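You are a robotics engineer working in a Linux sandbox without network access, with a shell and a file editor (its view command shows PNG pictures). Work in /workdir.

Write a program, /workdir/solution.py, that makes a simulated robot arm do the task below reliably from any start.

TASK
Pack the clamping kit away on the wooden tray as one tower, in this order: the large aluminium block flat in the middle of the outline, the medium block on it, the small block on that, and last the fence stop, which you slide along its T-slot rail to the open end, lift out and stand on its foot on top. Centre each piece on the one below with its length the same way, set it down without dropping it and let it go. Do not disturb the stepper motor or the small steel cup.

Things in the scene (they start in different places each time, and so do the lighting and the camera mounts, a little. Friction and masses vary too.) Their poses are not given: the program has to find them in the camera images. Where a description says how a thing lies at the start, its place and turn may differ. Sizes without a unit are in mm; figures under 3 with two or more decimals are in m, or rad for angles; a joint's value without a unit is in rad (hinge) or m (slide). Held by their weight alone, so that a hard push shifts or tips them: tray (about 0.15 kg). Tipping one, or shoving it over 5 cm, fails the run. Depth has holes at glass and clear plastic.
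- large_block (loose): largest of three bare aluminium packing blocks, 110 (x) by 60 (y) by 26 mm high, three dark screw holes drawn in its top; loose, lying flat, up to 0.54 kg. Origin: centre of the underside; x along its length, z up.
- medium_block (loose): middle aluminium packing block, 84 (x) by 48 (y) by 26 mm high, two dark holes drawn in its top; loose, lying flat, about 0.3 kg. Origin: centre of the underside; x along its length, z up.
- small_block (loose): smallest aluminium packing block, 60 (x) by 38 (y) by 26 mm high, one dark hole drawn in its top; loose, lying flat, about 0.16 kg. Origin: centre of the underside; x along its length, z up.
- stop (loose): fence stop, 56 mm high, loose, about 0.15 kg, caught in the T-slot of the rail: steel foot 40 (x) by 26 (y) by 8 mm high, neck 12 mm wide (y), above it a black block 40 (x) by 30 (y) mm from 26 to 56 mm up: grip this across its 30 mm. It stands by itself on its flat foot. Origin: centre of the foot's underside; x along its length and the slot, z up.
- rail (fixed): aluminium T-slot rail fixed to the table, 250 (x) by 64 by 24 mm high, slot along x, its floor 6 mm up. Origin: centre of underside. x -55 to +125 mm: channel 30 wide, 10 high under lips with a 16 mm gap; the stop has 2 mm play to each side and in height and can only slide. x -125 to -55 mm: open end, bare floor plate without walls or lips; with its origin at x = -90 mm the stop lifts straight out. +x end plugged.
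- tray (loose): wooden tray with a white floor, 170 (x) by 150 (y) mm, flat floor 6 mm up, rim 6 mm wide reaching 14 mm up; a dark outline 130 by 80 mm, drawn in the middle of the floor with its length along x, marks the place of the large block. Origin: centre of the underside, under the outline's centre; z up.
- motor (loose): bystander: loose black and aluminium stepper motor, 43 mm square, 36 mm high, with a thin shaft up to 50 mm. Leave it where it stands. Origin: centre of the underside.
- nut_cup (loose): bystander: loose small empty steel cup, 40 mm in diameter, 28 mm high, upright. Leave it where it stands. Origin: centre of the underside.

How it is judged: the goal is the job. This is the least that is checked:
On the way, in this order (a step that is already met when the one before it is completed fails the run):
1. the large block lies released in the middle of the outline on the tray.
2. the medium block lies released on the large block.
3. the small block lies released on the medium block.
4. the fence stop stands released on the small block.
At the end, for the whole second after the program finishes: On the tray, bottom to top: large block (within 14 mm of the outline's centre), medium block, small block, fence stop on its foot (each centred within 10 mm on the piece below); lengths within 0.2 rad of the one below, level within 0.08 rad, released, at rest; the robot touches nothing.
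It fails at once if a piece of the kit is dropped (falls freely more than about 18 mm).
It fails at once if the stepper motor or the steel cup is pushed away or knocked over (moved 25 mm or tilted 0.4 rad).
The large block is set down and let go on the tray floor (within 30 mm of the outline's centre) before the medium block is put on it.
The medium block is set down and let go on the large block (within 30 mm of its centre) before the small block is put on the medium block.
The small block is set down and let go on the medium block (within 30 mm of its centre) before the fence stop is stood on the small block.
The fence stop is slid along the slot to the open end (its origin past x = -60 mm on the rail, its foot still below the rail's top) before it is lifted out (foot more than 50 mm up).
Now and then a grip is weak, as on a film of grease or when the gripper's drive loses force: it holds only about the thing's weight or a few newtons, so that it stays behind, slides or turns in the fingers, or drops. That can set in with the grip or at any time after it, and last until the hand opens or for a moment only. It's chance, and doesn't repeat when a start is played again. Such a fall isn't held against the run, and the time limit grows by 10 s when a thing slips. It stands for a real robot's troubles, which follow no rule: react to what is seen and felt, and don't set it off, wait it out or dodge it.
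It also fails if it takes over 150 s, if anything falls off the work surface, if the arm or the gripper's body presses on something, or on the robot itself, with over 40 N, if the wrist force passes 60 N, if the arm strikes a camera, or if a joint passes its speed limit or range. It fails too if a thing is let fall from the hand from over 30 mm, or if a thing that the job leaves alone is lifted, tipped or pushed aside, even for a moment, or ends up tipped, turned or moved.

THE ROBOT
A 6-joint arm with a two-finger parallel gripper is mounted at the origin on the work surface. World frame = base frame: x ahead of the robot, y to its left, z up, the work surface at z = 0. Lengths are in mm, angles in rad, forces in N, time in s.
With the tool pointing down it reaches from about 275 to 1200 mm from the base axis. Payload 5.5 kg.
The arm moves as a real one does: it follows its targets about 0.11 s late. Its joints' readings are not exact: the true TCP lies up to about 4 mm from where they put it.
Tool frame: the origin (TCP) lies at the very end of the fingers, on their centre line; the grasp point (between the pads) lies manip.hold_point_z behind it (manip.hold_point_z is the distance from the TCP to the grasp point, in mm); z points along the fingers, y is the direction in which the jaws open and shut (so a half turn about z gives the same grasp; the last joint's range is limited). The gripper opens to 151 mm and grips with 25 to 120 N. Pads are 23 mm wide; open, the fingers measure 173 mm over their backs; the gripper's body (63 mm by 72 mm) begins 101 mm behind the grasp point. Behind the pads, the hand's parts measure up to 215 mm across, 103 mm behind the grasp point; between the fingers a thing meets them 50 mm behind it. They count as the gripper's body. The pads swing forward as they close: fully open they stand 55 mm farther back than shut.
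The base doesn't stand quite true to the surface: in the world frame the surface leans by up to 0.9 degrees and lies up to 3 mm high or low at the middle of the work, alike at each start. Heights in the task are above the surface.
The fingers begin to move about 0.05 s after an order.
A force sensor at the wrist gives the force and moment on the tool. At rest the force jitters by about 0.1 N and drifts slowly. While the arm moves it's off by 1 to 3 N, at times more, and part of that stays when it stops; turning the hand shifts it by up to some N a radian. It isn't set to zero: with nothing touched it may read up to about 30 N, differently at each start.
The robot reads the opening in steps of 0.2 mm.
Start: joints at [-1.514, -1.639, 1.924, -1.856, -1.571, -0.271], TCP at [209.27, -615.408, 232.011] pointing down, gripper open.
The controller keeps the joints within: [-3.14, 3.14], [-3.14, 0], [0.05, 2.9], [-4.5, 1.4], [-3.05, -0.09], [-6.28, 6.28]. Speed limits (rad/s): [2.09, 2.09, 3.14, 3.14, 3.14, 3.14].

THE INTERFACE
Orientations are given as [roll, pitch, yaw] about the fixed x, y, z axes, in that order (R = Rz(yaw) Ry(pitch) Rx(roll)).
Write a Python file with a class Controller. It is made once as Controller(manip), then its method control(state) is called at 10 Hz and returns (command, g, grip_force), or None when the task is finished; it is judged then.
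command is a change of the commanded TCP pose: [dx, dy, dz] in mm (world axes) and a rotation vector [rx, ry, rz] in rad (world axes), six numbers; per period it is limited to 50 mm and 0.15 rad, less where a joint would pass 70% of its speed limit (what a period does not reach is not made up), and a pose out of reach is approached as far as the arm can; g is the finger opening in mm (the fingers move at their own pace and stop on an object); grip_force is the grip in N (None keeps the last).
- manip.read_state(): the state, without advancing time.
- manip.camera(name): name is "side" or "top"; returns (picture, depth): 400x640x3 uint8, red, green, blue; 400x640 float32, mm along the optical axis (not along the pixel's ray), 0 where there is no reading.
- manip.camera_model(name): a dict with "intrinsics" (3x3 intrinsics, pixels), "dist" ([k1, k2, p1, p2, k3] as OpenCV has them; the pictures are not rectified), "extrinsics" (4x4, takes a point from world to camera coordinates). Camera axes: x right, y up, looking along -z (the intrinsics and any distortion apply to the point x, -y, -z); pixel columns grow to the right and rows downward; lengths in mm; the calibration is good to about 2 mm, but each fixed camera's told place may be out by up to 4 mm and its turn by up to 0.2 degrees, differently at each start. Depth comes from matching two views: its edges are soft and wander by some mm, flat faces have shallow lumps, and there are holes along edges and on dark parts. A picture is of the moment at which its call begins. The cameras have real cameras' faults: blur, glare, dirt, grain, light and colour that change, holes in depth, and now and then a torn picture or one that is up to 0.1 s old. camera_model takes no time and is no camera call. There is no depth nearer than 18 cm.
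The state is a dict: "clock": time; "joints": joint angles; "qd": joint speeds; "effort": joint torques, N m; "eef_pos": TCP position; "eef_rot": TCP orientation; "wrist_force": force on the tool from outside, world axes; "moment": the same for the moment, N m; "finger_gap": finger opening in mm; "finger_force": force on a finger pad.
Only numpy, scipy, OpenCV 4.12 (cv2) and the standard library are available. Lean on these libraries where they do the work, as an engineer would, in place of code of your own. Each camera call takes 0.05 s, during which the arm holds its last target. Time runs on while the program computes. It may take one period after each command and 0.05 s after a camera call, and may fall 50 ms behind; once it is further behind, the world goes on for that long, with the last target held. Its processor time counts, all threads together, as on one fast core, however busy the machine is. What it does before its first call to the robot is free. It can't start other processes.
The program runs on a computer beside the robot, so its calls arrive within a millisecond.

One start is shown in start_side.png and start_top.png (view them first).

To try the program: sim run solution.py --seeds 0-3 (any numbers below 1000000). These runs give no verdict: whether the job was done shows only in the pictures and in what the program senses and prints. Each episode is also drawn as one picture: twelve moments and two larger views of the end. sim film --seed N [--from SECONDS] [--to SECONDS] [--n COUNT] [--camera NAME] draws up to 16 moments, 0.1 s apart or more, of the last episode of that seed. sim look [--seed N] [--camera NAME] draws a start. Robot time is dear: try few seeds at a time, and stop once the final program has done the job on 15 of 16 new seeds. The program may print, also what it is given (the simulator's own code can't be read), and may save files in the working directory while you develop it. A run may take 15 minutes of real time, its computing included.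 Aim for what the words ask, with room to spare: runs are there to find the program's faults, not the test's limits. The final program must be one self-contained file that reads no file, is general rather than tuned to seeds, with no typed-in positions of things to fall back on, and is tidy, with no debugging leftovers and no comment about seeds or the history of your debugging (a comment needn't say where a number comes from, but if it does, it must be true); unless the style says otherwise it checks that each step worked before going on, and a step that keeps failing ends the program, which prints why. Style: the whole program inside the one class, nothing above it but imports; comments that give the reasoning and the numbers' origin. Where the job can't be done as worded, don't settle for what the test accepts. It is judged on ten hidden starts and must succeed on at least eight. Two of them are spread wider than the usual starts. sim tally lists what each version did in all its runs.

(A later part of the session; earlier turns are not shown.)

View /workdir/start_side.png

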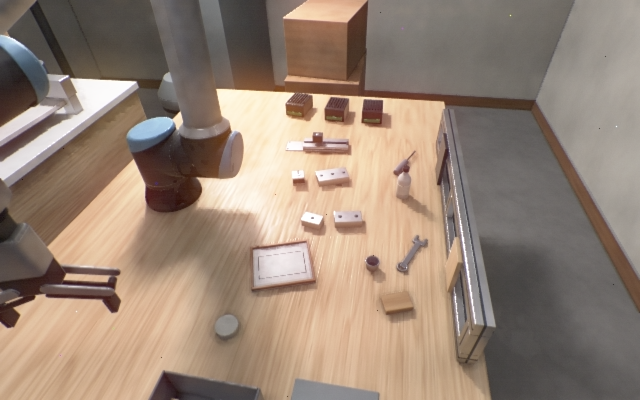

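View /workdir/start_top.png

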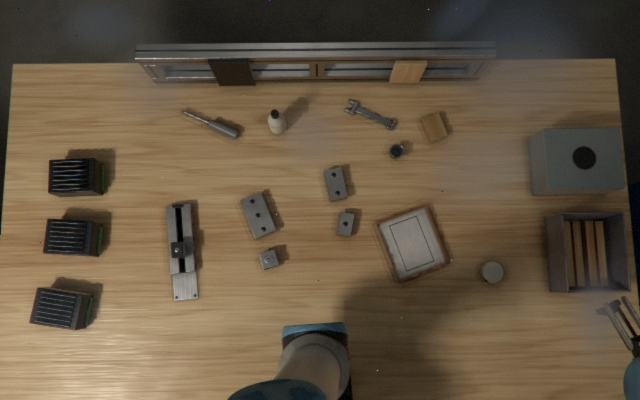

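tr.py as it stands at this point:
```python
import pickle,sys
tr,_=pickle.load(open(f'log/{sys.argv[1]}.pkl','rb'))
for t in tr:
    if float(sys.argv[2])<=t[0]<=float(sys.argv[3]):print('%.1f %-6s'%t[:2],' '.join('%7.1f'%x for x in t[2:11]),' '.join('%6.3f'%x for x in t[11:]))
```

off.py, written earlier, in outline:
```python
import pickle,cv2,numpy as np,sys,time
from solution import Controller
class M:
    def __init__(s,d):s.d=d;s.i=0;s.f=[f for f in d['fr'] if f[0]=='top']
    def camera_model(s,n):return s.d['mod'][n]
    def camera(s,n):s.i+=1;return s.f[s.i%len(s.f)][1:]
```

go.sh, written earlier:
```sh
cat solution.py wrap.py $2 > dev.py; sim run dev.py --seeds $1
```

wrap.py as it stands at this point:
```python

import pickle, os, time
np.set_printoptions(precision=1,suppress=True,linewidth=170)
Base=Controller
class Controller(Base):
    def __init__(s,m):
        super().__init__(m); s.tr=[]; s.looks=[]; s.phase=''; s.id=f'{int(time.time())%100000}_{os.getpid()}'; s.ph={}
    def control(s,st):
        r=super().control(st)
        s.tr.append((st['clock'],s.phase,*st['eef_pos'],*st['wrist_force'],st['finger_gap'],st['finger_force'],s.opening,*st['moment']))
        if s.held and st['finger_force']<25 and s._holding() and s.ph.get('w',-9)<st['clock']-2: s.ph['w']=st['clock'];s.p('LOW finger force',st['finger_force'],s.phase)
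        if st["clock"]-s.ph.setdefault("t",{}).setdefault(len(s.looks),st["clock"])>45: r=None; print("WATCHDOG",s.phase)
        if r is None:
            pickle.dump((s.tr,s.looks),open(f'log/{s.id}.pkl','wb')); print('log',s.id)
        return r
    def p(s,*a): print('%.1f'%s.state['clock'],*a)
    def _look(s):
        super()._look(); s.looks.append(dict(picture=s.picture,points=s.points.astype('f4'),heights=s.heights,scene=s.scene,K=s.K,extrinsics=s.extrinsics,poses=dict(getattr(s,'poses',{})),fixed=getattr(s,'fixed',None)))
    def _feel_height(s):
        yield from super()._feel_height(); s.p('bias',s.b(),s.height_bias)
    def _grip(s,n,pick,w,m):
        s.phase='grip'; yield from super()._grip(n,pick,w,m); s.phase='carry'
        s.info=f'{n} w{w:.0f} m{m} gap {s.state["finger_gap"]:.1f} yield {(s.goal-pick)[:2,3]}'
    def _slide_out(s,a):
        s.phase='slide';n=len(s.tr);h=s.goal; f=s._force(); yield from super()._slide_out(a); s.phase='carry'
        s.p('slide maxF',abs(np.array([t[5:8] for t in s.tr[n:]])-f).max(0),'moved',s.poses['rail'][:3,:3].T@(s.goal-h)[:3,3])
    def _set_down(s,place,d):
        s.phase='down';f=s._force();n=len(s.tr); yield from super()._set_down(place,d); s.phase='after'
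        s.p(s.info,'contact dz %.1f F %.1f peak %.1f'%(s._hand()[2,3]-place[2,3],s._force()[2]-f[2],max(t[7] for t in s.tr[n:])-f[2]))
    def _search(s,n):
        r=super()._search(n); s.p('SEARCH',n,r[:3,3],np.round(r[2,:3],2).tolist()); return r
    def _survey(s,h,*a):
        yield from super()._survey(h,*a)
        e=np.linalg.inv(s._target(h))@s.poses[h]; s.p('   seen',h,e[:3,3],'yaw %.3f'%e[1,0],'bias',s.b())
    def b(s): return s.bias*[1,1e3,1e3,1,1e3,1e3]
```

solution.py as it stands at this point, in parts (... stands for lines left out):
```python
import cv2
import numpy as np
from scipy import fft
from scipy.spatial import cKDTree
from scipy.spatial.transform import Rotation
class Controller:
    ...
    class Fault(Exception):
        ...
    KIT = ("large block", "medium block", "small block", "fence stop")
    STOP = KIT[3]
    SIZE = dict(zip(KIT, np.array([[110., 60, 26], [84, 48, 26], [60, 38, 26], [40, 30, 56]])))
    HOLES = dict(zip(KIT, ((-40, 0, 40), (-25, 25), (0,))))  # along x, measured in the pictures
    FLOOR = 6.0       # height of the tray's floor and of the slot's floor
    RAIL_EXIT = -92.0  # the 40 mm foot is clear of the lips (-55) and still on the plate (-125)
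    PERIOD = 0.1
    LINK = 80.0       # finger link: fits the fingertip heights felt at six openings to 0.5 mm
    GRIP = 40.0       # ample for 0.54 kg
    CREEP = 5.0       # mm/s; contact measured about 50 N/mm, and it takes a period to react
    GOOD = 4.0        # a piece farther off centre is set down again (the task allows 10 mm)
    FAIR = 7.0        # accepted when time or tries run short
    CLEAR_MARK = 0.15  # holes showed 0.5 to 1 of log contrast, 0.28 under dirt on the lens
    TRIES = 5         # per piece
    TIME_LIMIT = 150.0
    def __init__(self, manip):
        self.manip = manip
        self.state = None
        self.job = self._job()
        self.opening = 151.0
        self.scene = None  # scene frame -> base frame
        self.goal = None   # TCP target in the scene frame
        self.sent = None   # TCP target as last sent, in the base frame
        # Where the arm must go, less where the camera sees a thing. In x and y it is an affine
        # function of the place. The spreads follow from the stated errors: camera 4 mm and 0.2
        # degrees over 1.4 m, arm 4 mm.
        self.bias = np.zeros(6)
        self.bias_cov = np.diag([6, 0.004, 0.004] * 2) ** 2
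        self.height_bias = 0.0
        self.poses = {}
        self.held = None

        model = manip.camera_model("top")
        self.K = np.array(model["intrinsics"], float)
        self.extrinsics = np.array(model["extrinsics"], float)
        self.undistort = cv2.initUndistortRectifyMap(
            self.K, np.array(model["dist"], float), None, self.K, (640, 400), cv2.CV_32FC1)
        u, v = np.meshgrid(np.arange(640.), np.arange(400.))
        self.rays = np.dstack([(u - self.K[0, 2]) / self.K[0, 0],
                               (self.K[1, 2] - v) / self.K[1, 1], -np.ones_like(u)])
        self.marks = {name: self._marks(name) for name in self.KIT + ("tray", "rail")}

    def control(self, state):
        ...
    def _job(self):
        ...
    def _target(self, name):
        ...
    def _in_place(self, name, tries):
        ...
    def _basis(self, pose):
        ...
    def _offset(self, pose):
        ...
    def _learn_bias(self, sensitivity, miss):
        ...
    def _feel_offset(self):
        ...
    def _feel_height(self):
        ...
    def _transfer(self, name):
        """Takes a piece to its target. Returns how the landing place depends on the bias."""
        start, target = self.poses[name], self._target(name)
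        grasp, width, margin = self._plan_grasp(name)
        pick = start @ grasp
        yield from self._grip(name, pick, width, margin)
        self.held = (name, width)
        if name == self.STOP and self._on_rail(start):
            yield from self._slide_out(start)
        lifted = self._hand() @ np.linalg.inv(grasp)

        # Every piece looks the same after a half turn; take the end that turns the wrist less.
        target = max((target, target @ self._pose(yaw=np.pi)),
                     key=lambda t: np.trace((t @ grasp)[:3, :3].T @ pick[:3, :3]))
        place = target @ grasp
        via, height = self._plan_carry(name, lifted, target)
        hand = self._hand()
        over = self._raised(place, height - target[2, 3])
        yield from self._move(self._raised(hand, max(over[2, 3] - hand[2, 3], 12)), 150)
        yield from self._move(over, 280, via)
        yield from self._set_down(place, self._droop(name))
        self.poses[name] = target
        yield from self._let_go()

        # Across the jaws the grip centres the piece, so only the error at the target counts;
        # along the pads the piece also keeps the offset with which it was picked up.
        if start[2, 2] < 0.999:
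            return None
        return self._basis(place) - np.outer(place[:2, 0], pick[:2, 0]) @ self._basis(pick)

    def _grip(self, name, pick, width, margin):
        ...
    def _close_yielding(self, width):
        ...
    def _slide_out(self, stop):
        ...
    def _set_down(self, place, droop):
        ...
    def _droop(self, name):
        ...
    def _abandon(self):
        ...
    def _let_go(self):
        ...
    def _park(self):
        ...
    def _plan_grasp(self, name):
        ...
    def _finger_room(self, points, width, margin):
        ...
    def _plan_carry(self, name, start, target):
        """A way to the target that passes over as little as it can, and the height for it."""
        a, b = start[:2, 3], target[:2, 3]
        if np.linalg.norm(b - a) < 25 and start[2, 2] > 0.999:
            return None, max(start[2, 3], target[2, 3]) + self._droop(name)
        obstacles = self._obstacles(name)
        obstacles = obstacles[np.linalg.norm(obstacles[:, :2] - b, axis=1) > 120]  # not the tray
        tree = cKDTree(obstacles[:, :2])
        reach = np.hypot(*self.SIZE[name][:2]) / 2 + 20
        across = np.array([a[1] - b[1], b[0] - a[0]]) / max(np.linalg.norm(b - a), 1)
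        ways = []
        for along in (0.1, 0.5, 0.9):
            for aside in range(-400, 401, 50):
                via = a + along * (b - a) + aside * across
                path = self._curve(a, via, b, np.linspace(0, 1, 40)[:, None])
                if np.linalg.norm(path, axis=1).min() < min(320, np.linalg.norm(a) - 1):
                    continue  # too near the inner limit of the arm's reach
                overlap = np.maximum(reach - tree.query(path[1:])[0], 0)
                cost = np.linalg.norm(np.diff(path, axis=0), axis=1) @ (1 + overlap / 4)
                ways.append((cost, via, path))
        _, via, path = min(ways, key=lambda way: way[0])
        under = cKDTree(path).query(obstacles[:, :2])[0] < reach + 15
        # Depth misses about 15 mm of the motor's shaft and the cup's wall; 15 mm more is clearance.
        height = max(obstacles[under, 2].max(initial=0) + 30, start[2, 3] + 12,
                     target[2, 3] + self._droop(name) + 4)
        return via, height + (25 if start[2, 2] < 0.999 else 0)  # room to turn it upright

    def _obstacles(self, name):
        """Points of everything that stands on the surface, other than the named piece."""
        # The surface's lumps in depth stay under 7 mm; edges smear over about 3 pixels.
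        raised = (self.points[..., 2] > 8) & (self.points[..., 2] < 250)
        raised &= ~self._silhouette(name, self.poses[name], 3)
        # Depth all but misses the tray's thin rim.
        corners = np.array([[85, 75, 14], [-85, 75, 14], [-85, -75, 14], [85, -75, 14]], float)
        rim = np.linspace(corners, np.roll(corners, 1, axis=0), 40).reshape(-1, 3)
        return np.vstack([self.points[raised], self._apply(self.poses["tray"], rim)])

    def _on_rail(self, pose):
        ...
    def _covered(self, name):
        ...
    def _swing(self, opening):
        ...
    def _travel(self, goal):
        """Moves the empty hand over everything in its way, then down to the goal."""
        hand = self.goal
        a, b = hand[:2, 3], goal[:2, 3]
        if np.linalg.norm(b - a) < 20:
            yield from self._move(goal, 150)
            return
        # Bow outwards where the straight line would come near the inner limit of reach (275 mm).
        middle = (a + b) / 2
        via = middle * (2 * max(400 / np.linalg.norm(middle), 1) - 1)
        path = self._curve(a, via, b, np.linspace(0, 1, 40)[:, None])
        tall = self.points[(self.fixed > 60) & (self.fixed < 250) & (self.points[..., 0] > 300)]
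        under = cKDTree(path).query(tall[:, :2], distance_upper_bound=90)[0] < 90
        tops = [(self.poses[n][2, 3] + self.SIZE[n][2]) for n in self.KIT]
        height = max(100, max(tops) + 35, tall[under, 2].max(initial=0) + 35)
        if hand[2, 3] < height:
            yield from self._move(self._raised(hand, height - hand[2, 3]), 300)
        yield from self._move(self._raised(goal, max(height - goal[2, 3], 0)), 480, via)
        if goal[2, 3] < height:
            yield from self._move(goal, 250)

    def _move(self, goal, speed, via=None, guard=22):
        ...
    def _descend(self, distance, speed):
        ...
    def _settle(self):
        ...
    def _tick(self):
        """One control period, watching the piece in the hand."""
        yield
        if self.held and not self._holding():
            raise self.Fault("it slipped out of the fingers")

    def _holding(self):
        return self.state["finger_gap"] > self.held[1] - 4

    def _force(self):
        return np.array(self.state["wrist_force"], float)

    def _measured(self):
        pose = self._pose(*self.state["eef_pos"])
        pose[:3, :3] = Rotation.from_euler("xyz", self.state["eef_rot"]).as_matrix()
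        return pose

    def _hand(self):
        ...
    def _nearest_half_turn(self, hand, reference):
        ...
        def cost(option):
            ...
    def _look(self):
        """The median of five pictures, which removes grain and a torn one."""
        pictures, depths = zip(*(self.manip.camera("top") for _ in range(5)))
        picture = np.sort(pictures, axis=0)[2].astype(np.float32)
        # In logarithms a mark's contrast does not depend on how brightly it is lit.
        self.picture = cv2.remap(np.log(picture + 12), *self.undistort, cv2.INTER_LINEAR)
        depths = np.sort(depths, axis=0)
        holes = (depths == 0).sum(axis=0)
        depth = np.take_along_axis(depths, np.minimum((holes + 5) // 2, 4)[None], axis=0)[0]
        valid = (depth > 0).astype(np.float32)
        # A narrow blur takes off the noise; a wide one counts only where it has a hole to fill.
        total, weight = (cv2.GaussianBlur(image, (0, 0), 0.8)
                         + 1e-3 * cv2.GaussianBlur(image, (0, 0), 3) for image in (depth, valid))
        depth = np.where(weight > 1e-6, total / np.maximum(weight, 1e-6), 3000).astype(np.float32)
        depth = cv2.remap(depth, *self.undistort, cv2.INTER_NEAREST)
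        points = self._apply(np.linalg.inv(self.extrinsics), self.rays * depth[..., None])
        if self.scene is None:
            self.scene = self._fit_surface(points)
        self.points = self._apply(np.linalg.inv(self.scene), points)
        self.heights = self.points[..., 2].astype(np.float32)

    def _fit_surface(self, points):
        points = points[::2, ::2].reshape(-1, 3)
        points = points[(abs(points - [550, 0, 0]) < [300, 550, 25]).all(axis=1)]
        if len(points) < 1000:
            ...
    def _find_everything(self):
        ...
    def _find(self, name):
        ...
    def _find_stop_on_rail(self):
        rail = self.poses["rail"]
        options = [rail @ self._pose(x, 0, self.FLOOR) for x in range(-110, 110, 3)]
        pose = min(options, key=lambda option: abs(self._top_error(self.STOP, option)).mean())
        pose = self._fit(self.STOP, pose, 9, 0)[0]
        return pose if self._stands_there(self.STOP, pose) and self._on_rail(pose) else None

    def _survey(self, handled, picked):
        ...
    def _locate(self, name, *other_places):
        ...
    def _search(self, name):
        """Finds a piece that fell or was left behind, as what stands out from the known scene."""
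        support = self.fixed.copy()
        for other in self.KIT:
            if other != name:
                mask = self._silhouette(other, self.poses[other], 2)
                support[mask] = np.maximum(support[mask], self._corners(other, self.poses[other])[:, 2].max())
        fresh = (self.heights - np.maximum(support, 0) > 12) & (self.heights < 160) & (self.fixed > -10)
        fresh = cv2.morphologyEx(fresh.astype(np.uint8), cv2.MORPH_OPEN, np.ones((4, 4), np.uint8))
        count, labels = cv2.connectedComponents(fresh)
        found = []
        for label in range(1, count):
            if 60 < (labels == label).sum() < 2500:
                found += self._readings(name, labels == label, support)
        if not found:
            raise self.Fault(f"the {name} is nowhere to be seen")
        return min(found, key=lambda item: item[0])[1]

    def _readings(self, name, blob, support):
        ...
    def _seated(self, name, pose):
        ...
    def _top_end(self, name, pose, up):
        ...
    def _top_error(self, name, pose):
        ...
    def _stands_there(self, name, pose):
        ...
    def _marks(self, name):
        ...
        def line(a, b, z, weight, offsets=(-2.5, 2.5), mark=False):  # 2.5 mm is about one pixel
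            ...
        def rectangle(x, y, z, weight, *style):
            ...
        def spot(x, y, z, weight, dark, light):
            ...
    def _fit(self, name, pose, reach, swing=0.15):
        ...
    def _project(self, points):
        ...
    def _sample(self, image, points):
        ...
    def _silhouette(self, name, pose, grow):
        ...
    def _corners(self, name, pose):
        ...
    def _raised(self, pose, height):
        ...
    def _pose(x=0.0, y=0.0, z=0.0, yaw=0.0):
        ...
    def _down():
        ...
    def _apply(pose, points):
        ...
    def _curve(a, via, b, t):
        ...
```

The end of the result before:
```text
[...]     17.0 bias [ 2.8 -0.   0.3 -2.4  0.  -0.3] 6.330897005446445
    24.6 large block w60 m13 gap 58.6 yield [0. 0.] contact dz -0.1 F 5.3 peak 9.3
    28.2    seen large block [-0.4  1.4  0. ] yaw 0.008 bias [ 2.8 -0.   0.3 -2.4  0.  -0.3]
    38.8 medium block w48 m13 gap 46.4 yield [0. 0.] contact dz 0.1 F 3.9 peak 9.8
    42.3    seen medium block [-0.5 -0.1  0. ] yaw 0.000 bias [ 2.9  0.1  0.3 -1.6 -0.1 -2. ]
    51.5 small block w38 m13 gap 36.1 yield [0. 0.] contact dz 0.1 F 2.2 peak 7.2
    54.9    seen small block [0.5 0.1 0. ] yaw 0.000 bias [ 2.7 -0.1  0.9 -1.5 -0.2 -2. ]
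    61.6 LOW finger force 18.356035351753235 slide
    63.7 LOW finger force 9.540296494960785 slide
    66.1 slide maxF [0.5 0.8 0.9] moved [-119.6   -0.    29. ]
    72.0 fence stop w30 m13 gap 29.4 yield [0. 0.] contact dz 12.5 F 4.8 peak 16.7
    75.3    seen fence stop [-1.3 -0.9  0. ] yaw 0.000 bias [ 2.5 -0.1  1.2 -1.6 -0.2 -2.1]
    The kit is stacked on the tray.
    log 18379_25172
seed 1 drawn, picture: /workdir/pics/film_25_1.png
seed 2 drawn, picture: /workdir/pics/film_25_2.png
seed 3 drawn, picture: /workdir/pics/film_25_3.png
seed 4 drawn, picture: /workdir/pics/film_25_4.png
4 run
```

```bash
cd /workdir; python3 tr.py 18379_25164 34 35.2; echo; python3 tr.py 18379_25167 36.6 38.2;echo; python3 tr.py 18379_25167 49 50.2;echo;  python3 tr.py 18379_25172 60.5 72.3 | awk 'NR%3==0'
cat > lk.py <<'E'
from off import *
def load(id,i):
    tr,L=pickle.load(open(f'log/{id}.pkl','rb'));c=Controller(M(pickle.load(open('data/s0.pkl','rb'))));c.__dict__.update(L[i]);return c,L
if __name__=='__main__':
  rows=[]
  for id in sys.argv[1:]:
    c,L=load(id,0);row=[]
    for i in range(1,len(L)):
        c.__dict__.update(L[i])
        for n in c.KIT[::-1]:
            if np.hypot(*(c.poses[n]-c.poses['tray'])[:2,3])<20:
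                p,sc,mk=c._fit(n,c.poses[n],12,.2);print(id,n,round(sc,2),round(mk,2),c._top_error(n,p).mean().round(1));row.append(tile(c,n,p,c.SIZE[n][2]));break
    rows.append(np.hstack((row+[row[0]*0]*7)[:7]))
  cv2.imwrite('a.png',cv2.resize(np.vstack(rows),None,fx=1.5,fy=1.5))
E
python3 lk.py 17916_19537 18379_25164 18379_25167 18379_25168 18379_25172
```

View /workdir/a.png

View /workdir/pics/film_25_3.png

```text
34.0 grip     438.5   -39.5     6.6    -2.1    -4.2    -1.8    74.1     0.0    36.0 -0.028 -0.031  0.061
34.1 grip     438.6   -39.5     6.6    -2.1    -4.0    -2.1    67.6     0.0    36.0 -0.027 -0.032  0.063
34.2 grip     438.6   -39.6     6.6    -2.1    -4.1    -1.9    51.6     0.0    36.0 -0.032 -0.034  0.065
34.4 grip     439.0   -39.7     6.9    -2.4    -4.1     3.7    46.4    42.9    36.0  0.120  0.206  0.055
34.5 grip     439.0   -39.8     6.9    -2.0    -4.0     1.6    46.4    42.7    36.0 -0.077 -0.108  0.082
34.5 carry    438.8   -39.7     6.7    -1.7    -4.2    -1.6    47.6    12.1    36.0 -0.229 -0.318  0.067
34.6 carry    438.5   -39.6     7.2    -1.9    -4.6    -2.8    47.6    10.0    36.0 -0.275 -0.161  0.055
34.8 carry    438.4   -39.5    10.9    -2.2    -5.0    -3.9    47.6     9.1    36.0 -0.282 -0.146  0.063
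34.9 carry    438.5   -39.5    19.4    -2.6    -4.2    -3.5    47.6     6.9    36.0 -0.006 -0.015  0.056
35.0 carry    438.7   -39.6    31.5    -2.1    -4.4    -2.3    37.0     0.0    36.0 -0.023 -0.046  0.059
35.0 carry    439.1   -39.8    43.8    -1.7    -4.4    -0.8    36.1     0.0    36.0 -0.037 -0.057  0.060
35.1 carry    439.0   -39.7    51.5    -2.0    -4.7    -2.8    36.1     0.0    36.0 -0.015 -0.014  0.062

36.7 grip     488.9   -49.5    -1.0    -0.8    -2.1    -6.3   109.9     0.0   110.0 -0.027 -0.074  0.037
36.8 grip     488.9   -49.5    -1.2    -0.7    -2.0    -6.1   109.9     0.0    72.0 -0.032 -0.077  0.036
36.9 grip     488.9   -49.5    -1.3    -0.6    -2.2    -6.5   103.7     0.0    72.0 -0.045 -0.104  0.039
37.0 grip     488.9   -49.5    -1.3    -6.6     3.9    -6.1    87.7     1.0    72.0  1.531  1.572  0.023
37.1 grip     489.3   -49.7    -0.9    -1.5    -1.2     0.8    82.9    45.7    72.0  0.397  0.534  0.011
37.2 grip     489.3   -49.7    -0.9    -0.3    -2.1    -3.7    82.9    46.1    72.0  0.123 -0.119  0.035
37.3 carry    489.2   -49.6    -1.0    -0.1    -2.2    -5.6    83.2    29.4    72.0 -0.074 -0.248  0.023
37.4 carry    488.8   -49.5    -0.6    -0.6    -1.4    -8.4    83.4    22.6    72.0 -0.056 -0.082  0.032
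37.5 carry    488.5   -49.3     3.3    -0.8    -2.1   -10.2    82.5    55.3    72.0  0.039 -0.140  0.031
37.6 carry    488.6   -49.2    12.3    -0.9    -1.9    -9.8    82.5    55.3    72.0 -0.017 -0.079  0.029
37.7 carry    488.8   -49.3    24.5    -0.5    -2.2    -8.5    82.5    55.3    72.0 -0.024 -0.100  0.034
37.8 carry    489.1   -49.4    37.0    -0.2    -2.1    -8.9    82.5    55.3    72.0 -0.029 -0.105  0.033
37.9 carry    489.2   -49.4    46.7    -0.6    -2.5    -7.6    82.5    55.3    72.0 -0.031 -0.108  0.028
38.0 carry    488.9   -49.8    51.5    -0.4    -1.7    -7.2    82.5    55.3    72.0  0.031 -0.180  0.029
38.1 carry    486.5   -51.7    52.5     0.2    -1.1    -8.5    82.5    55.4    72.0  0.097 -0.221  0.026
38.2 carry    480.8   -56.6    52.6     0.3    -0.7    -9.1    82.5    55.4    72.0  0.122 -0.195  0.033

49.0 grip     588.7  -148.7    10.2    -1.0    -1.9    -6.2    64.1     0.0    64.0 -0.040 -0.059  0.032
49.1 grip     588.7  -148.7     9.0    -0.7    -1.6    -6.4    64.1     0.0    26.0 -0.047 -0.069  0.032
49.2 grip     588.8  -148.7     8.8    -0.8    -2.0    -6.6    57.6     0.0    26.0 -0.043 -0.089  0.031
49.3 grip     588.7  -148.8     8.8    -0.5    -1.7    -6.3    41.6     0.0    26.0 -0.049 -0.077  0.034
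49.4 grip     589.2  -149.0     9.2    -0.4    -2.1    -2.6    36.1    42.3    26.0 -0.010 -0.100  0.022
49.5 grip     589.2  -149.0     9.1    -0.3    -2.4    -2.6    36.1    42.3    26.0 -0.071 -0.190  0.061
49.6 carry    589.0  -148.9     9.0    -0.5    -1.9    -6.6    37.8     8.9    26.0 -0.096 -0.150  0.027
49.7 carry    588.7  -148.7     9.2    -0.3    -1.8    -7.2    37.8     3.9    26.0 -0.112 -0.162  0.021
49.8 carry    588.6  -148.6    12.1    -0.5    -2.0    -7.7    37.8     3.6    26.0 -0.122 -0.169  0.037
49.9 carry    588.6  -148.6    18.9    -1.0    -2.3    -7.2    37.8     3.0    26.0 -0.100 -0.137  0.030
50.0 carry    588.7  -148.6    28.9    -0.4    -2.5    -6.8    33.2     0.0    26.0 -0.045 -0.086  0.027
50.1 carry    589.0  -148.8    39.9    -0.5    -2.3    -5.6    26.1     0.0    26.0 -0.053 -0.106  0.033

60.8 grip     551.1   272.3    34.8    -4.1    -0.9    -1.4    36.6     0.0    35.0 -0.026  0.084  0.006
61.1 grip     551.1   272.3    34.8    -4.1    -1.0    -1.3    32.0     0.0    30.5 -0.020  0.089  0.015
61.4 grip     551.4   272.3    35.1    -3.7    -1.1    -0.1    28.4    40.9    18.0 -0.014  0.094  0.006
61.7 slide    551.1   272.3    34.9    -3.7    -1.1    -2.1    29.6    10.0    18.0 -0.019  0.032  0.014
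62.0 slide    550.8   272.4    35.8    -3.9    -1.3    -2.3    29.6     9.6    18.0 -0.087 -0.015  0.004
62.3 slide    543.5   276.7    35.8    -3.9    -1.7    -2.3    29.6     9.6    18.0 -0.076  0.018  0.013
62.6 slide    530.7   284.3    35.8    -3.7    -0.8    -2.5    29.6     9.6    18.0 -0.068  0.036  0.013
62.9 slide    517.8   291.9    35.8    -3.8    -1.6    -2.2    29.6     9.6    18.0 -0.068  0.039  0.008
63.2 slide    504.9   299.5    35.9    -3.9    -1.0    -2.4    29.6     9.5    18.0 -0.069  0.044  0.009
63.5 slide    492.0   307.1    35.9    -4.2    -1.4    -2.1    29.6     9.5    18.0 -0.060  0.035  0.002
63.8 slide    479.1   314.8    35.9    -3.8    -1.2    -2.4    29.6     9.5    18.0 -0.070  0.032  0.015
64.1 slide    466.2   322.4    36.0    -4.2    -1.0    -2.7    29.6     9.5    18.0 -0.063  0.032  0.005
64.4 slide    453.3   330.0    36.0    -3.5    -1.0    -2.7    29.6     9.5    18.0 -0.060  0.038  0.004
64.7 slide    448.2   333.0    36.0    -3.9    -0.7    -2.5    29.6     9.8    18.0 -0.050  0.036  0.010
65.0 slide    448.1   333.0    37.2    -4.1    -1.3    -2.5    29.6     9.8    18.0 -0.050  0.094  0.010
65.3 slide    448.2   333.0    39.3    -4.2    -1.4    -2.3    29.6     9.8    18.0 -0.083  0.114  0.007
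65.6 slide    448.1   333.0    41.5    -4.0    -1.2    -3.2    29.6     9.8    18.0  0.016  0.062  0.006
65.9 slide    448.2   333.1    54.0    -4.5    -0.8    -3.3    27.5    45.3    18.0 -0.023  0.088  0.009
66.2 carry    448.3   333.2    64.0    -4.2    -1.0    -3.7    27.5    45.3    18.0 -0.030  0.086  0.009
66.5 carry    448.3   333.2    84.1    -4.2    -0.6    -3.4    27.5    45.3    18.0 -0.030  0.077  0.005
66.8 carry    448.7   333.5   121.9    -4.2    -0.6    -3.5    27.5    45.3    18.0 -0.023  0.077 -0.007
67.1 carry    448.8   333.3   143.2    -3.7    -1.1    -2.6    27.5    45.3    18.0  0.020  0.075  0.010
67.4 carry    446.6   319.4   144.0    -3.9    -0.4    -3.6    27.5    45.3    18.0  0.073  0.064  0.009
67.7 carry    441.1   281.4   144.2    -4.3    -0.8    -2.6    27.5    45.3    18.0  0.049  0.071  0.012
68.0 carry    433.8   224.0   144.7    -3.4    -0.3    -3.1    27.5    45.3    18.0  0.033  0.081  0.006
68.3 carry    426.5   152.7   145.1    -4.1    -0.2    -3.0    27.5    45.3    18.0  0.023  0.091  0.000
68.6 carry    421.4    72.8   145.5    -4.1    -0.9    -2.2    27.5    45.3    18.0 -0.002  0.100 -0.003
68.9 carry    421.0   -10.0   145.9    -5.3    -1.0    -3.3    27.5    45.3    18.0 -0.027  0.122  0.000
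69.2 carry    428.0   -90.0   146.3    -4.1    -3.3    -3.2    27.5    45.3    18.0 -0.053  0.132  0.002
69.5 carry    445.7  -159.8   146.6    -3.8    -1.5    -3.0    27.5    45.3    18.0 -0.090  0.138 -0.003
69.8 carry    475.3  -209.8   146.7    -3.7    -2.1    -2.8    27.5    45.3    18.0 -0.142  0.103 -0.003
70.1 carry    506.8  -232.9   146.6    -3.5    -1.9    -3.6    27.5    45.3    18.0 -0.095  0.004 -0.004
70.4 down     521.0  -238.2   146.2    -3.2    -1.6    -2.8    27.5    45.3    18.0 -0.048  0.011 -0.004
70.7 down     521.4  -238.2   142.5    -3.7    -1.3    -3.0    27.5    45.3    18.0 -0.027  0.074  0.003
71.0 down     521.4  -238.3   139.6    -3.6    -1.1    -3.0    27.5    45.3    18.0 -0.019  0.076 -0.007
71.3 down     521.4  -238.3   135.1    -3.7    -1.3    -2.9    27.5    45.3    18.0 -0.028  0.093  0.000
71.6 down     521.4  -238.3   130.6    -3.8    -1.0    -2.8    27.5    45.3    18.0 -0.017  0.090 -0.003
71.9 down     522.2  -239.1   127.9    -6.0     0.8    13.3    27.5    47.3    18.0  0.849  1.023 -0.006
72.2 after    521.4  -238.4   127.7    -4.0    -1.2    -1.4    31.3     0.0    36.5 -0.016  0.089 -0.001
17916_19537 large block 0.73 0.95 -1.2
17916_19537 medium block 0.72 0.93 -0.5
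17916_19537 small block 0.72 1.01 -0.9
17916_19537 fence stop 0.75 0.9 -1.8
17916_19537 fence stop 0.77 1.0 -0.5
18379_25164 large block 0.58 0.63 -1.8
18379_25164 large block 0.58 0.63 -1.5
18379_25164 medium block 0.58 0.62 -3.4
18379_25164 small block 0.58 0.62 -2.8
18379_25164 fence stop 0.72 0.71 -3.5
18379_25167 large block 0.65 0.98 -1.4
18379_25167 medium block 0.66 0.9 -1.7
18379_25167 medium block 0.65 0.89 -1.0
18379_25167 small block 0.67 0.91 -2.1
18379_25167 fence stop 0.86 1.01 -4.4
18379_25168 large block 0.63 0.71 -0.9
18379_25168 medium block 0.63 0.75 -2.1
18379_25168 small block 0.59 0.75 -0.2
18379_25168 fence stop 0.79 0.71 -0.9
18379_25172 large block 0.75 0.96 -2.7
18379_25172 medium block 0.73 0.97 -2.5
18379_25172 small block 0.71 0.98 -1.8
18379_25172 fence stop 0.82 0.88 -2.9
```

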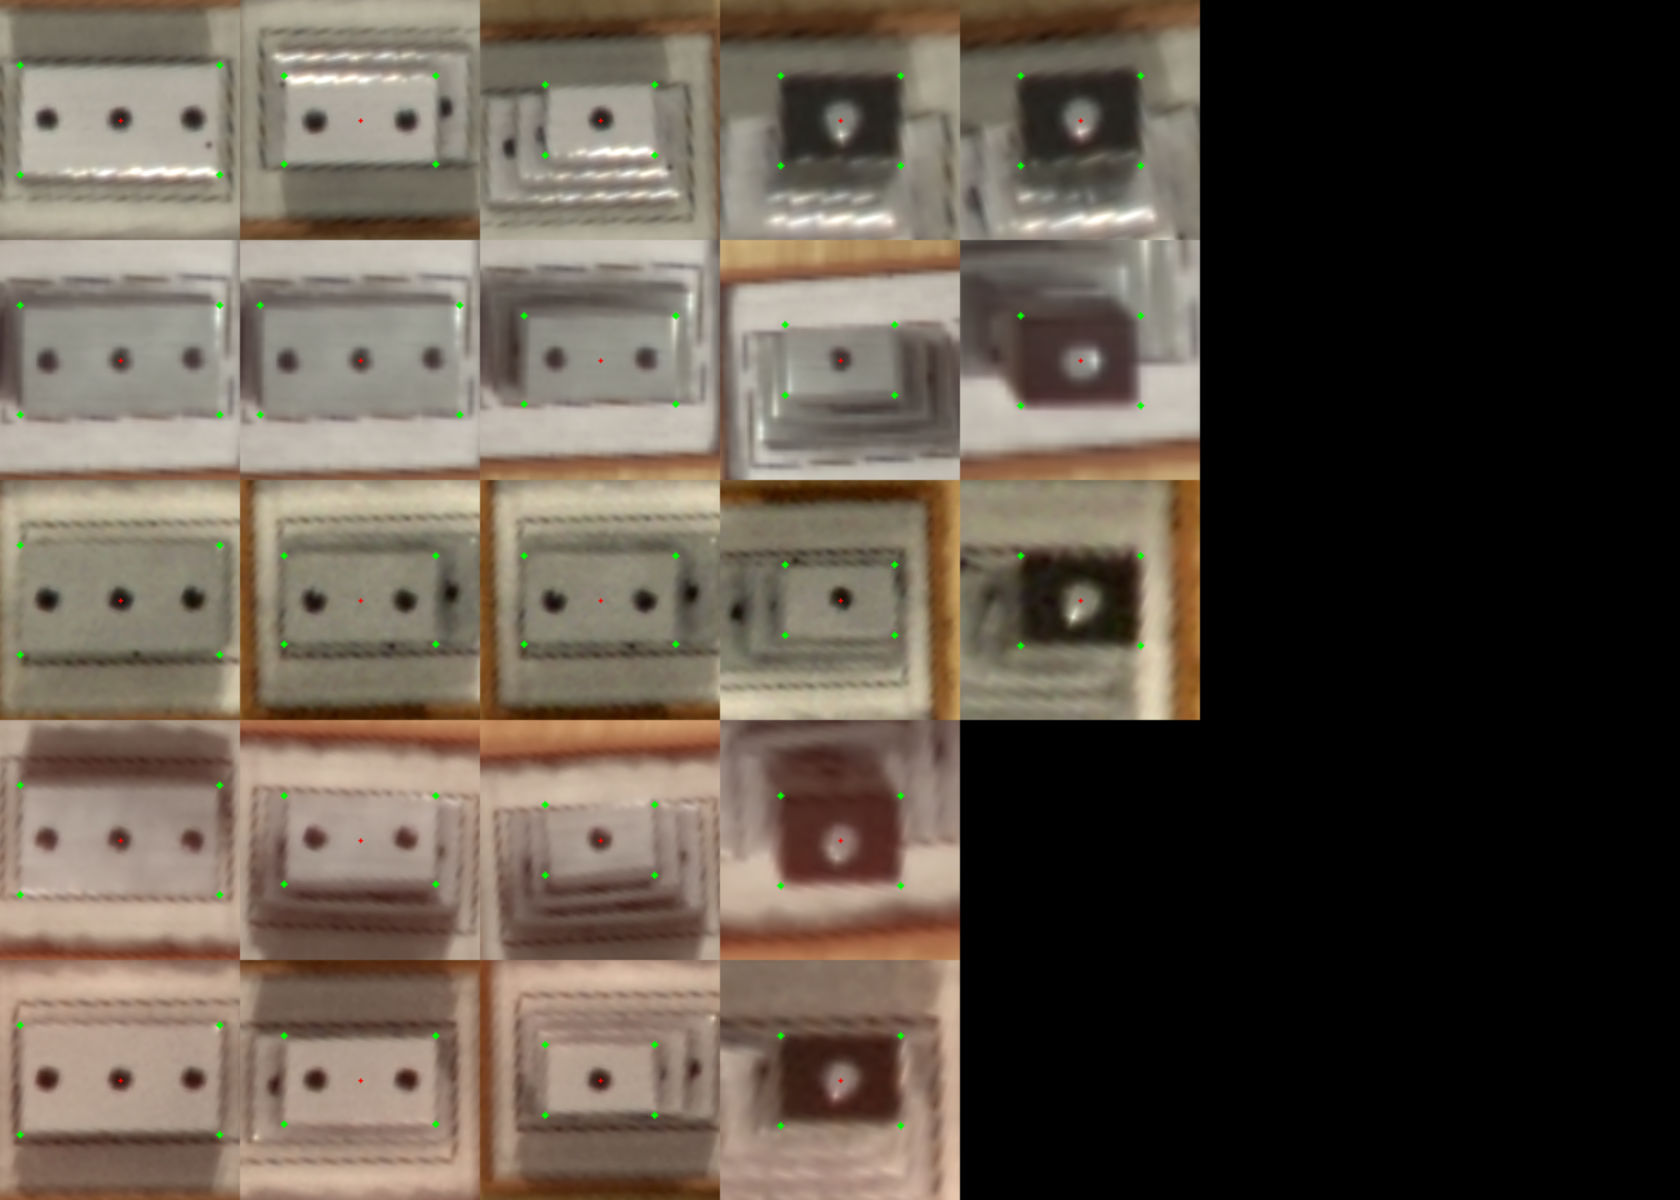

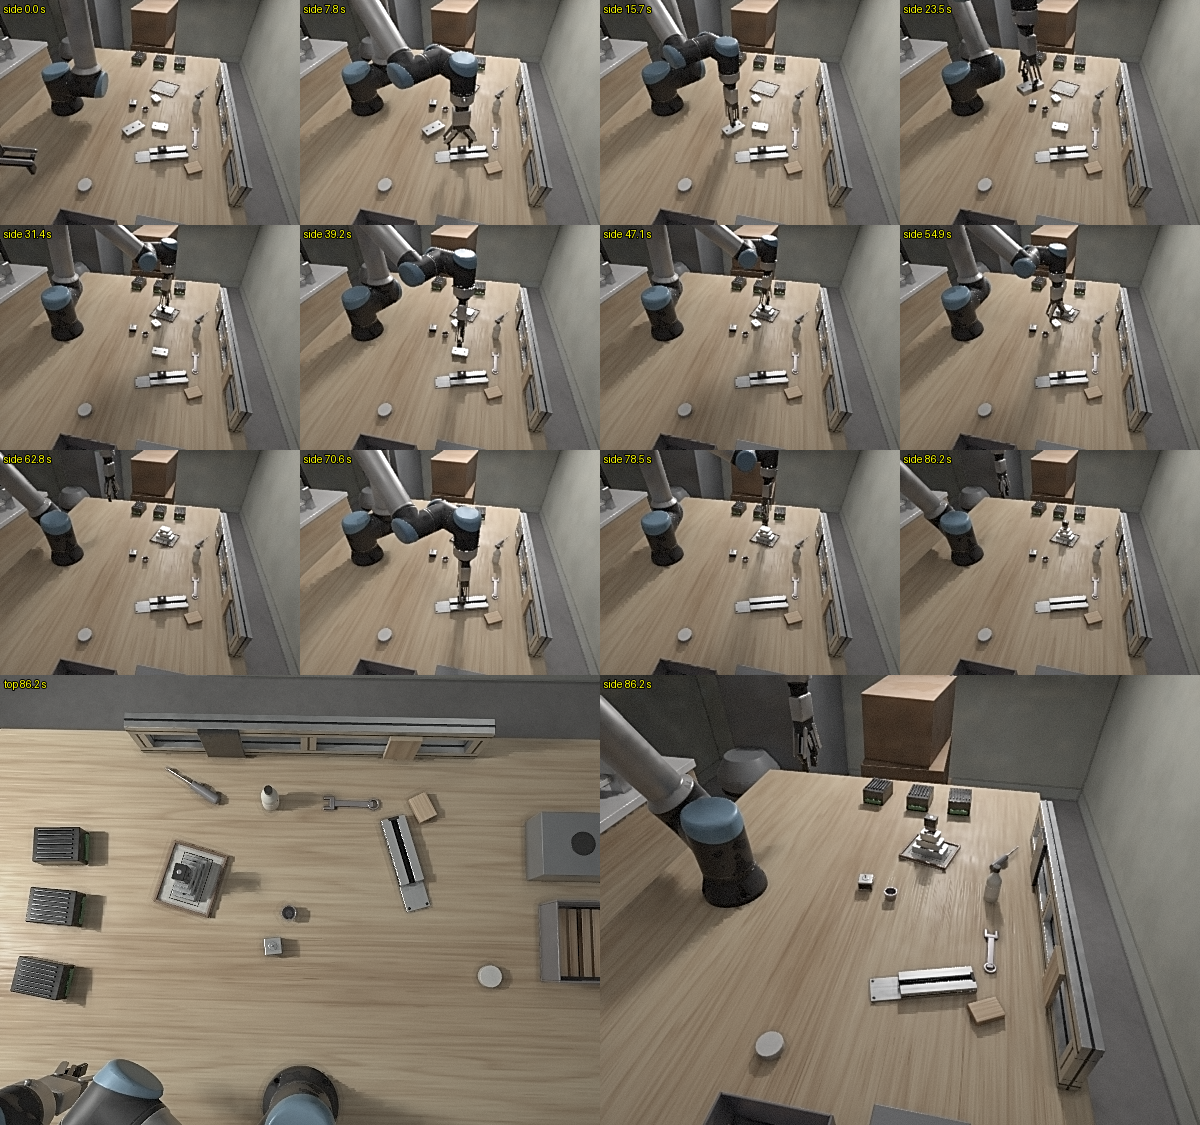

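```bash
cd /workdir; python3 tr.py 18379_25168 2 33 | awk 'NR%4==0' | cut -c1-85
```

```text
2.4          346.7  -498.6   275.0     2.4     0.6     0.4    82.0     0.0    82.0 -0
2.8          481.3  -383.5   273.9     2.5    -0.5    -0.4    82.0     0.0    82.0  0
3.2          589.6  -290.2   272.9     2.6     1.0    -0.3    82.0     0.0    82.0  0
3.6          622.8  -261.6   268.5     1.6     0.3     1.7    82.0     0.0    82.0  0
4.0          622.9  -261.9   207.2     2.0    -0.3     1.2    82.0     0.0    82.0  0
4.4          622.3  -262.3   118.0     2.1    -0.7    -0.0    82.0     0.0    82.0  0
4.8          621.8  -262.3    71.1     1.7     0.1    -0.7    82.0     0.0    82.0  0
5.2          622.2  -262.6    63.2     2.2    -0.1     0.1    82.0     0.0    82.0  0
5.6          621.8  -262.6    42.8     2.2     0.1    -0.2    82.0     0.0    82.0  0
6.0          619.2  -263.5    42.3     2.3     0.4     0.1    82.0     0.0    82.0  0
6.4          613.4  -265.2    42.3     2.1     0.1    -0.0    82.0     0.0    82.0  0
6.8          607.7  -266.9    42.4     2.4     0.3     0.2    82.0     0.0    82.0  0
7.2          601.9  -268.6    42.4     2.1    -0.2    -0.1    82.0     0.0    82.0  0
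7.6          602.3  -268.4    42.4     2.2    -0.2    -0.3    82.0     0.0    82.0  0
8.0          607.1  -267.2    68.6     2.1    -0.1     1.3    75.8     0.0    72.0 -0
8.4          608.1  -266.6    70.6     1.8    -0.5     0.4    71.9     0.0    72.0  0
8.8          611.4  -265.6    71.3     1.7     0.1    -0.0    71.9     0.0    72.0  0
9.2          615.3  -264.5    72.1     2.6    -0.5     0.6    71.9     0.0    72.0 -0
9.6          618.6  -263.5    72.8     2.3    -1.6     0.7    71.9     0.0    72.0 -0
10.0          620.0  -263.1    73.0     2.0    -1.3    -0.1    71.9     0.0    72.0  
10.4          620.1  -263.2    66.0     1.2    -0.6     0.1    71.9     0.0    72.0 -
10.8          619.8  -263.1    45.5     2.1    -1.0    -0.4    71.9     0.0    72.0 -
11.2          620.8  -266.0    45.1     2.0    -0.8    -0.0    71.9     0.0    72.0  
11.6          622.4  -271.8    45.1     1.6    -0.6     0.1    71.9     0.0    72.0  
12.0          624.1  -277.5    45.1     2.1    -0.8    -0.1    71.9     0.0    72.0 -
12.4          625.8  -283.3    45.1     1.9    -1.0     0.1    71.9     0.0    72.0 -
12.8          624.0  -277.8    46.2     1.8    -0.5    -1.0    71.9     0.0    72.0  
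13.2          624.0  -276.8    78.6     1.8    -0.8    -1.1    49.7     0.0     0.0  
13.6          616.8  -270.6   105.7     2.7    -2.8    -1.1     0.0     0.0     0.0 -
14.0          523.4  -192.6   106.2     1.2    -0.5    -0.8     0.0     0.0     0.0  
14.4          449.1  -130.7   104.6     1.5     0.1     1.4     0.0     0.0     0.0  
14.8          446.7  -129.2    53.4     1.6    -0.4    -1.4     0.0     0.0     0.0  
15.2          446.8  -129.4    44.4     2.1    -0.5     0.4     0.0     0.0     0.0  
15.6          446.8  -129.4    42.5     2.3    -0.8     0.1     0.0     0.0     0.0  
16.0          446.8  -129.4    40.6     2.3    -0.9     0.2     0.0     0.0     0.0  
16.4          446.8  -129.4    38.5     2.1    -0.7     0.3     0.0     0.0     0.0 -
16.8          446.8  -129.5    36.5     2.0    -0.7     0.1     0.0     0.0     0.0  
17.2          446.7  -129.4    34.5     2.4    -0.4     0.0    -0.0     0.0     0.0  
17.6          446.7  -129.5    32.5     2.2    -0.4     0.2     0.0     0.0     0.0  
18.0          446.7  -129.5    30.5     2.4    -0.7     0.4     0.0     0.0     0.0  
18.4          447.1  -129.8    29.2    -1.2     1.9    12.4     0.0     6.0     0.0  
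18.8 grip     446.9  -129.5    39.3     2.0    -0.4     0.5     0.0     0.0    86.0  
19.2 grip     446.8  -129.4    45.3     2.4    -0.8     0.1    54.3     0.0    86.0  
19.6 grip     446.8  -129.5    33.7     2.5    -0.2     0.5    86.0     0.0    86.0  
20.0 grip     446.6  -129.6    13.2     1.6    -0.6     0.4    86.0     0.0    86.0  
20.4 grip     446.6  -129.6     5.4     2.0    -0.8     0.3    86.0     0.0    48.0  
20.8 grip     447.0  -129.9     5.7     1.3    -0.2     5.8    58.6    44.1    48.0  
21.2 carry    446.2  -129.3     9.3     2.5    -0.7    -4.2    58.6    43.2    48.0 -
21.6 carry    446.5  -129.2    37.6     1.8    -0.4    -3.8    58.6    43.2    48.0  
22.0 carry    446.8  -129.1    85.7     2.2     0.1    -4.1    58.6    43.2    48.0  
22.4 carry    447.2  -128.8   143.8     1.7     0.2    -4.0    58.6    43.2    48.0 -
22.8 carry    447.5  -128.6   202.0     2.7     0.1    -4.3    58.6    43.2    48.0  
23.2 carry    447.7  -128.3   250.8     2.4    -0.9    -3.5    58.6    43.2    48.0  
23.6 carry    447.9  -128.2   280.1     2.6    -0.4    -3.7    58.6    43.2    48.0 -
24.0 carry    443.3  -123.5   284.8     2.9    -1.2    -3.7    58.6    43.2    48.0 -
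24.4 carry    412.7   -91.6   284.9     3.0    -1.7    -4.0    58.6    43.2    48.0 -
24.8 carry    363.7   -31.1   284.8     2.8    -1.9    -3.8    58.6    43.2    48.0 -
25.2 carry    318.7    56.7   284.4     2.4    -0.6    -4.1    58.6    43.2    48.0 -
25.6 carry    324.9   160.8   284.1     1.1     0.1    -2.5    58.6    43.2    48.0  
26.0 carry    397.7   234.9   283.3     2.4    -1.1    -5.2    58.6    43.2    48.0  
26.4 carry    479.9   273.6   282.6     2.6    -1.6    -4.5    58.6    43.2    48.0  
26.8 carry    541.0   292.6   282.0     2.5    -1.0    -4.1    58.6    43.2    48.0  
27.2 down     565.1   298.8   281.8     2.0    -1.3    -3.9    58.6    43.2    48.0  
27.6 down     565.5   298.9   274.5     1.9    -1.2    -4.4    58.6    43.2    48.0 -
28.0 down     565.4   298.8   254.4     2.5    -1.4    -3.6    58.6    43.2    48.0 -
28.4 down     565.3   298.7   224.7     1.3    -0.8    -3.2    58.6    43.2    48.0 -
28.8 down     565.1   298.4   188.7     2.0    -1.1    -3.0    58.6    43.2    48.0 -
29.2 down     565.0   298.2   149.8     2.0    -1.1    -3.7    58.6    43.2    48.0 -
29.6 down     564.8   298.0   111.3     1.8    -0.3    -3.5    58.6    43.2    48.0 -
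30.0 down     564.7   297.8    76.4     1.7    -1.6    -3.0    58.6    43.2    48.0  
30.4 down     564.5   297.6    48.4     1.7    -1.4    -3.6    58.6    43.2    48.0 -
30.8 down     564.4   297.5    30.8     1.7    -1.5    -3.5    58.6    43.2    48.0 -
31.2 down     564.5   297.4    25.9     1.8    -1.3    -3.3    58.6    43.2    48.0 -
31.6 down     564.4   297.4    20.3     1.9    -1.2    -3.5    58.6    43.2    48.0 -
32.0 down     564.4   297.4    14.3     1.8    -1.1    -3.9    58.6    43.2    48.0 -
32.4 down     564.4   297.4    11.2     1.5    -1.4    -3.8    58.6    43.2    48.0 -
32.8 down     564.8   297.4     9.8     0.1    -1.3     4.9    58.6    44.0    48.0 -
```

```bash
cd /workdir; python3 - <<'E'
s=open('solution.py').read()
def rep(a,b,n=1):
    global s
    assert s.count(a)>=1,a
    s=s.replace(a,b)
rep('''        self.heights = self.points[..., 2].astype(np.float32)
''','''        self.heights = self.points[..., 2].astype(np.float32)
        # The arm is no obstacle to itself: leave out its shoulder, and its links with their fringe.
        arm = cv2.dilate((self.heights > 260).astype(np.uint8), np.ones((11, 11), np.uint8)) > 0
        arm |= (np.linalg.norm(self.points[..., :2], axis=2) < 310) & (self.heights > 70)
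        self.arm = arm | (np.linalg.norm(self.points[..., :2], axis=2) < 280)
''')
rep("raised = (self.points[..., 2] > 8) & (self.points[..., 2] < 250)\n        raised &= ~self._silhouette(name, self.poses[name], 3)","raised = (self.heights > 8) & ~self.arm & ~self._silhouette(name, self.poses[name], 3)")
rep("tall = self.points[(self.fixed > 60) & (self.fixed < 250) & (self.points[..., 0] > 300)]","tall = self.points[(self.heights > 60) & ~self.arm]")
rep("(self.heights < 160) & (self.fixed > -10)","~self.arm & (self.fixed > -10)")
rep("min(320, np.linalg","min(340, np.linalg")
rep('''                    return pose
        pose = self._find_stop''','''                    # Grey on grey the picture's direction is off by up to 0.1 rad; within that
                    # the direction in which the jaws left the piece is the better figure.
                    if abs(pose[:3, 0] @ guess[:3, 1]) < 0.11:
                        pose[:3, :3] = guess[:3, :3]
                    return pose
        pose = self._find_stop''')
rep("        self.held = None\n\n        model","        self.held = None   # width of the piece in the hand\n        self.lifting = False\n        self.weak_periods = 0\n\n        model")
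rep("        self.held = (name, width)\n","        self.held, self.lifting = width, True\n")
rep("self.held[1]","self.held")
rep("        yield from self._move(over, 280, via)\n","        self.lifting = False\n        yield from self._move(over, 280, via)\n")
rep('''            raise self.Fault("it slipped out of the fingers")
''','''            raise self.Fault("it slipped out of the fingers")
        # While the piece is still over the place it came from, a failing grip can put it back
        # safely. Farther on there may be no safe place, and it is better carried through.
        weak = self.held and self.lifting and self.state["finger_force"] < self.GRIP / 2
        self.weak_periods = self.weak_periods + 1 if weak else 0
        if self.weak_periods >= 2:
            raise self.Fault("the grip lost its force")
''')
open('solution.py','w').write(s)
E
sed -i 's/heights=s.heights,/heights=s.heights,arm=s.arm,/' wrap.py
cat > e2.py <<'E'
class Controller(Controller):
    DROP={'fence stop':.6,'small block':.75,'large block':.75}
    def _transfer(s,n):
        s.cur=n;s.a=s.poses[n][:2,3].copy()
        return (yield from super()._transfer(n))
    def control(s,st):
        r=super().control(st)
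        if r and s.held and not s.lifting and s.cur in s.DROP:
            b=s.poses['tray'][:2,3]
            if np.linalg.norm(s.goal[:2,3]-b)<(1-s.DROP[s.cur])*np.linalg.norm(s.a-b):
                s.ph['d']=2;del s.DROP[s.cur];s.p('DROP',s.cur,s.goal[:3,3])
        if r and s.ph.get('d',0)>0:
            s.ph['d']-=1; r=(r[0],st['finger_gap']+5,r[2])
        return r
E
sh go.sh 5 e2.py
```

```text
seed 5: stopped at 108.26 s: the arm or the gripper's body pressed on something with over 40 N (gripper body on small_block_c0) (108.26 s, 1.19 s of it while the program computed)
  peaks (forces smoothed over 0.04 s; joint_speed as a share of its limit): {'wrist_N': 46.56, 'joint_speed': 0.66}
  printed:
    17.5 bias [ 0.1 -0.  -0.  -3.5  0.   0.4] -2.3266027309494106
    21.5 DROP large block [673.6 137.6  89. ]
    21.6 LOW finger force 0.0 carry
    large block: it slipped out of the fingers; looking again
    24.6 SEARCH large block [661.8 158.    8. ] [0.0, 0.0, 1.0]
    25.2    seen large block [-23.5  32.2   2. ] yaw -0.024 bias [ 0.1 -0.  -0.  -3.5  0.   0.4]
    33.6 large block w60 m13 gap 58.8 yield [0. 0.] contact dz 2.1 F 4.7 peak 4.9
    38.9    seen large block [-0.8  0.8  0. ] yaw 0.000 bias [ 0.1 -0.  -0.  -3.5  0.   0.4]
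    49.9 medium block w48 m13 gap 46.4 yield [0. 0.] contact dz 0.3 F 5.2 peak 10.2
    54.8    seen medium block [-1.6 -0.1  0. ] yaw 0.000 bias [ 0.2  0.2 -0.  -3.1  0.2  1.3]
    63.0 DROP small block [631.7 155.2  85.7]
    63.1 LOW finger force 0.0 carry
    small block: it slipped out of the fingers; looking again
    67.4 SEARCH small block [629.4 156.2   6.1] [0.04, 0.14, 0.99]
    67.9    seen small block [  5.8  47.6 -51.9] yaw 0.054 bias [ 0.8  0.5  1.5 -3.2 -0.7  0.9]
    78.9 small block w60 m5 gap 59.0 yield [0. 0.] contact dz 3.7 F 3.7 peak 6.4
    83.7    seen small block [0.7 2.4 0. ] yaw 0.000 bias [ 0.8  0.5  1.5 -3.2 -0.7  0.9]
    97.0 slide maxF [0.9 1.1 5.7] moved [-150.8   -0.    29. ]
    99.4 DROP fence stop [563.3  65.5 142.6]
    99.5 LOW finger force 0.0 carry
    fence stop: it slipped out of the fingers; looking again
    103.7 SEARCH fence stop [567.7  85.6  11.8] [0.0, 1.0, 0.0]
    104.2    seen fence stop [ -37.2 -133.4  -72.2] yaw -0.004 bias [ 0.8  0.5  1.5 -3.2 -0.7  0.9]
seed 5 drawn, picture: /workdir/pics/film_26_5.png
1 run
```

```bash
cd /workdir; sim film --seed 5 --from 99 --to 108.3 --n 12 --camera side
```

View /workdir/pics/film_26_5.png

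```text
picture: /workdir/pics/part_1_5.png
```

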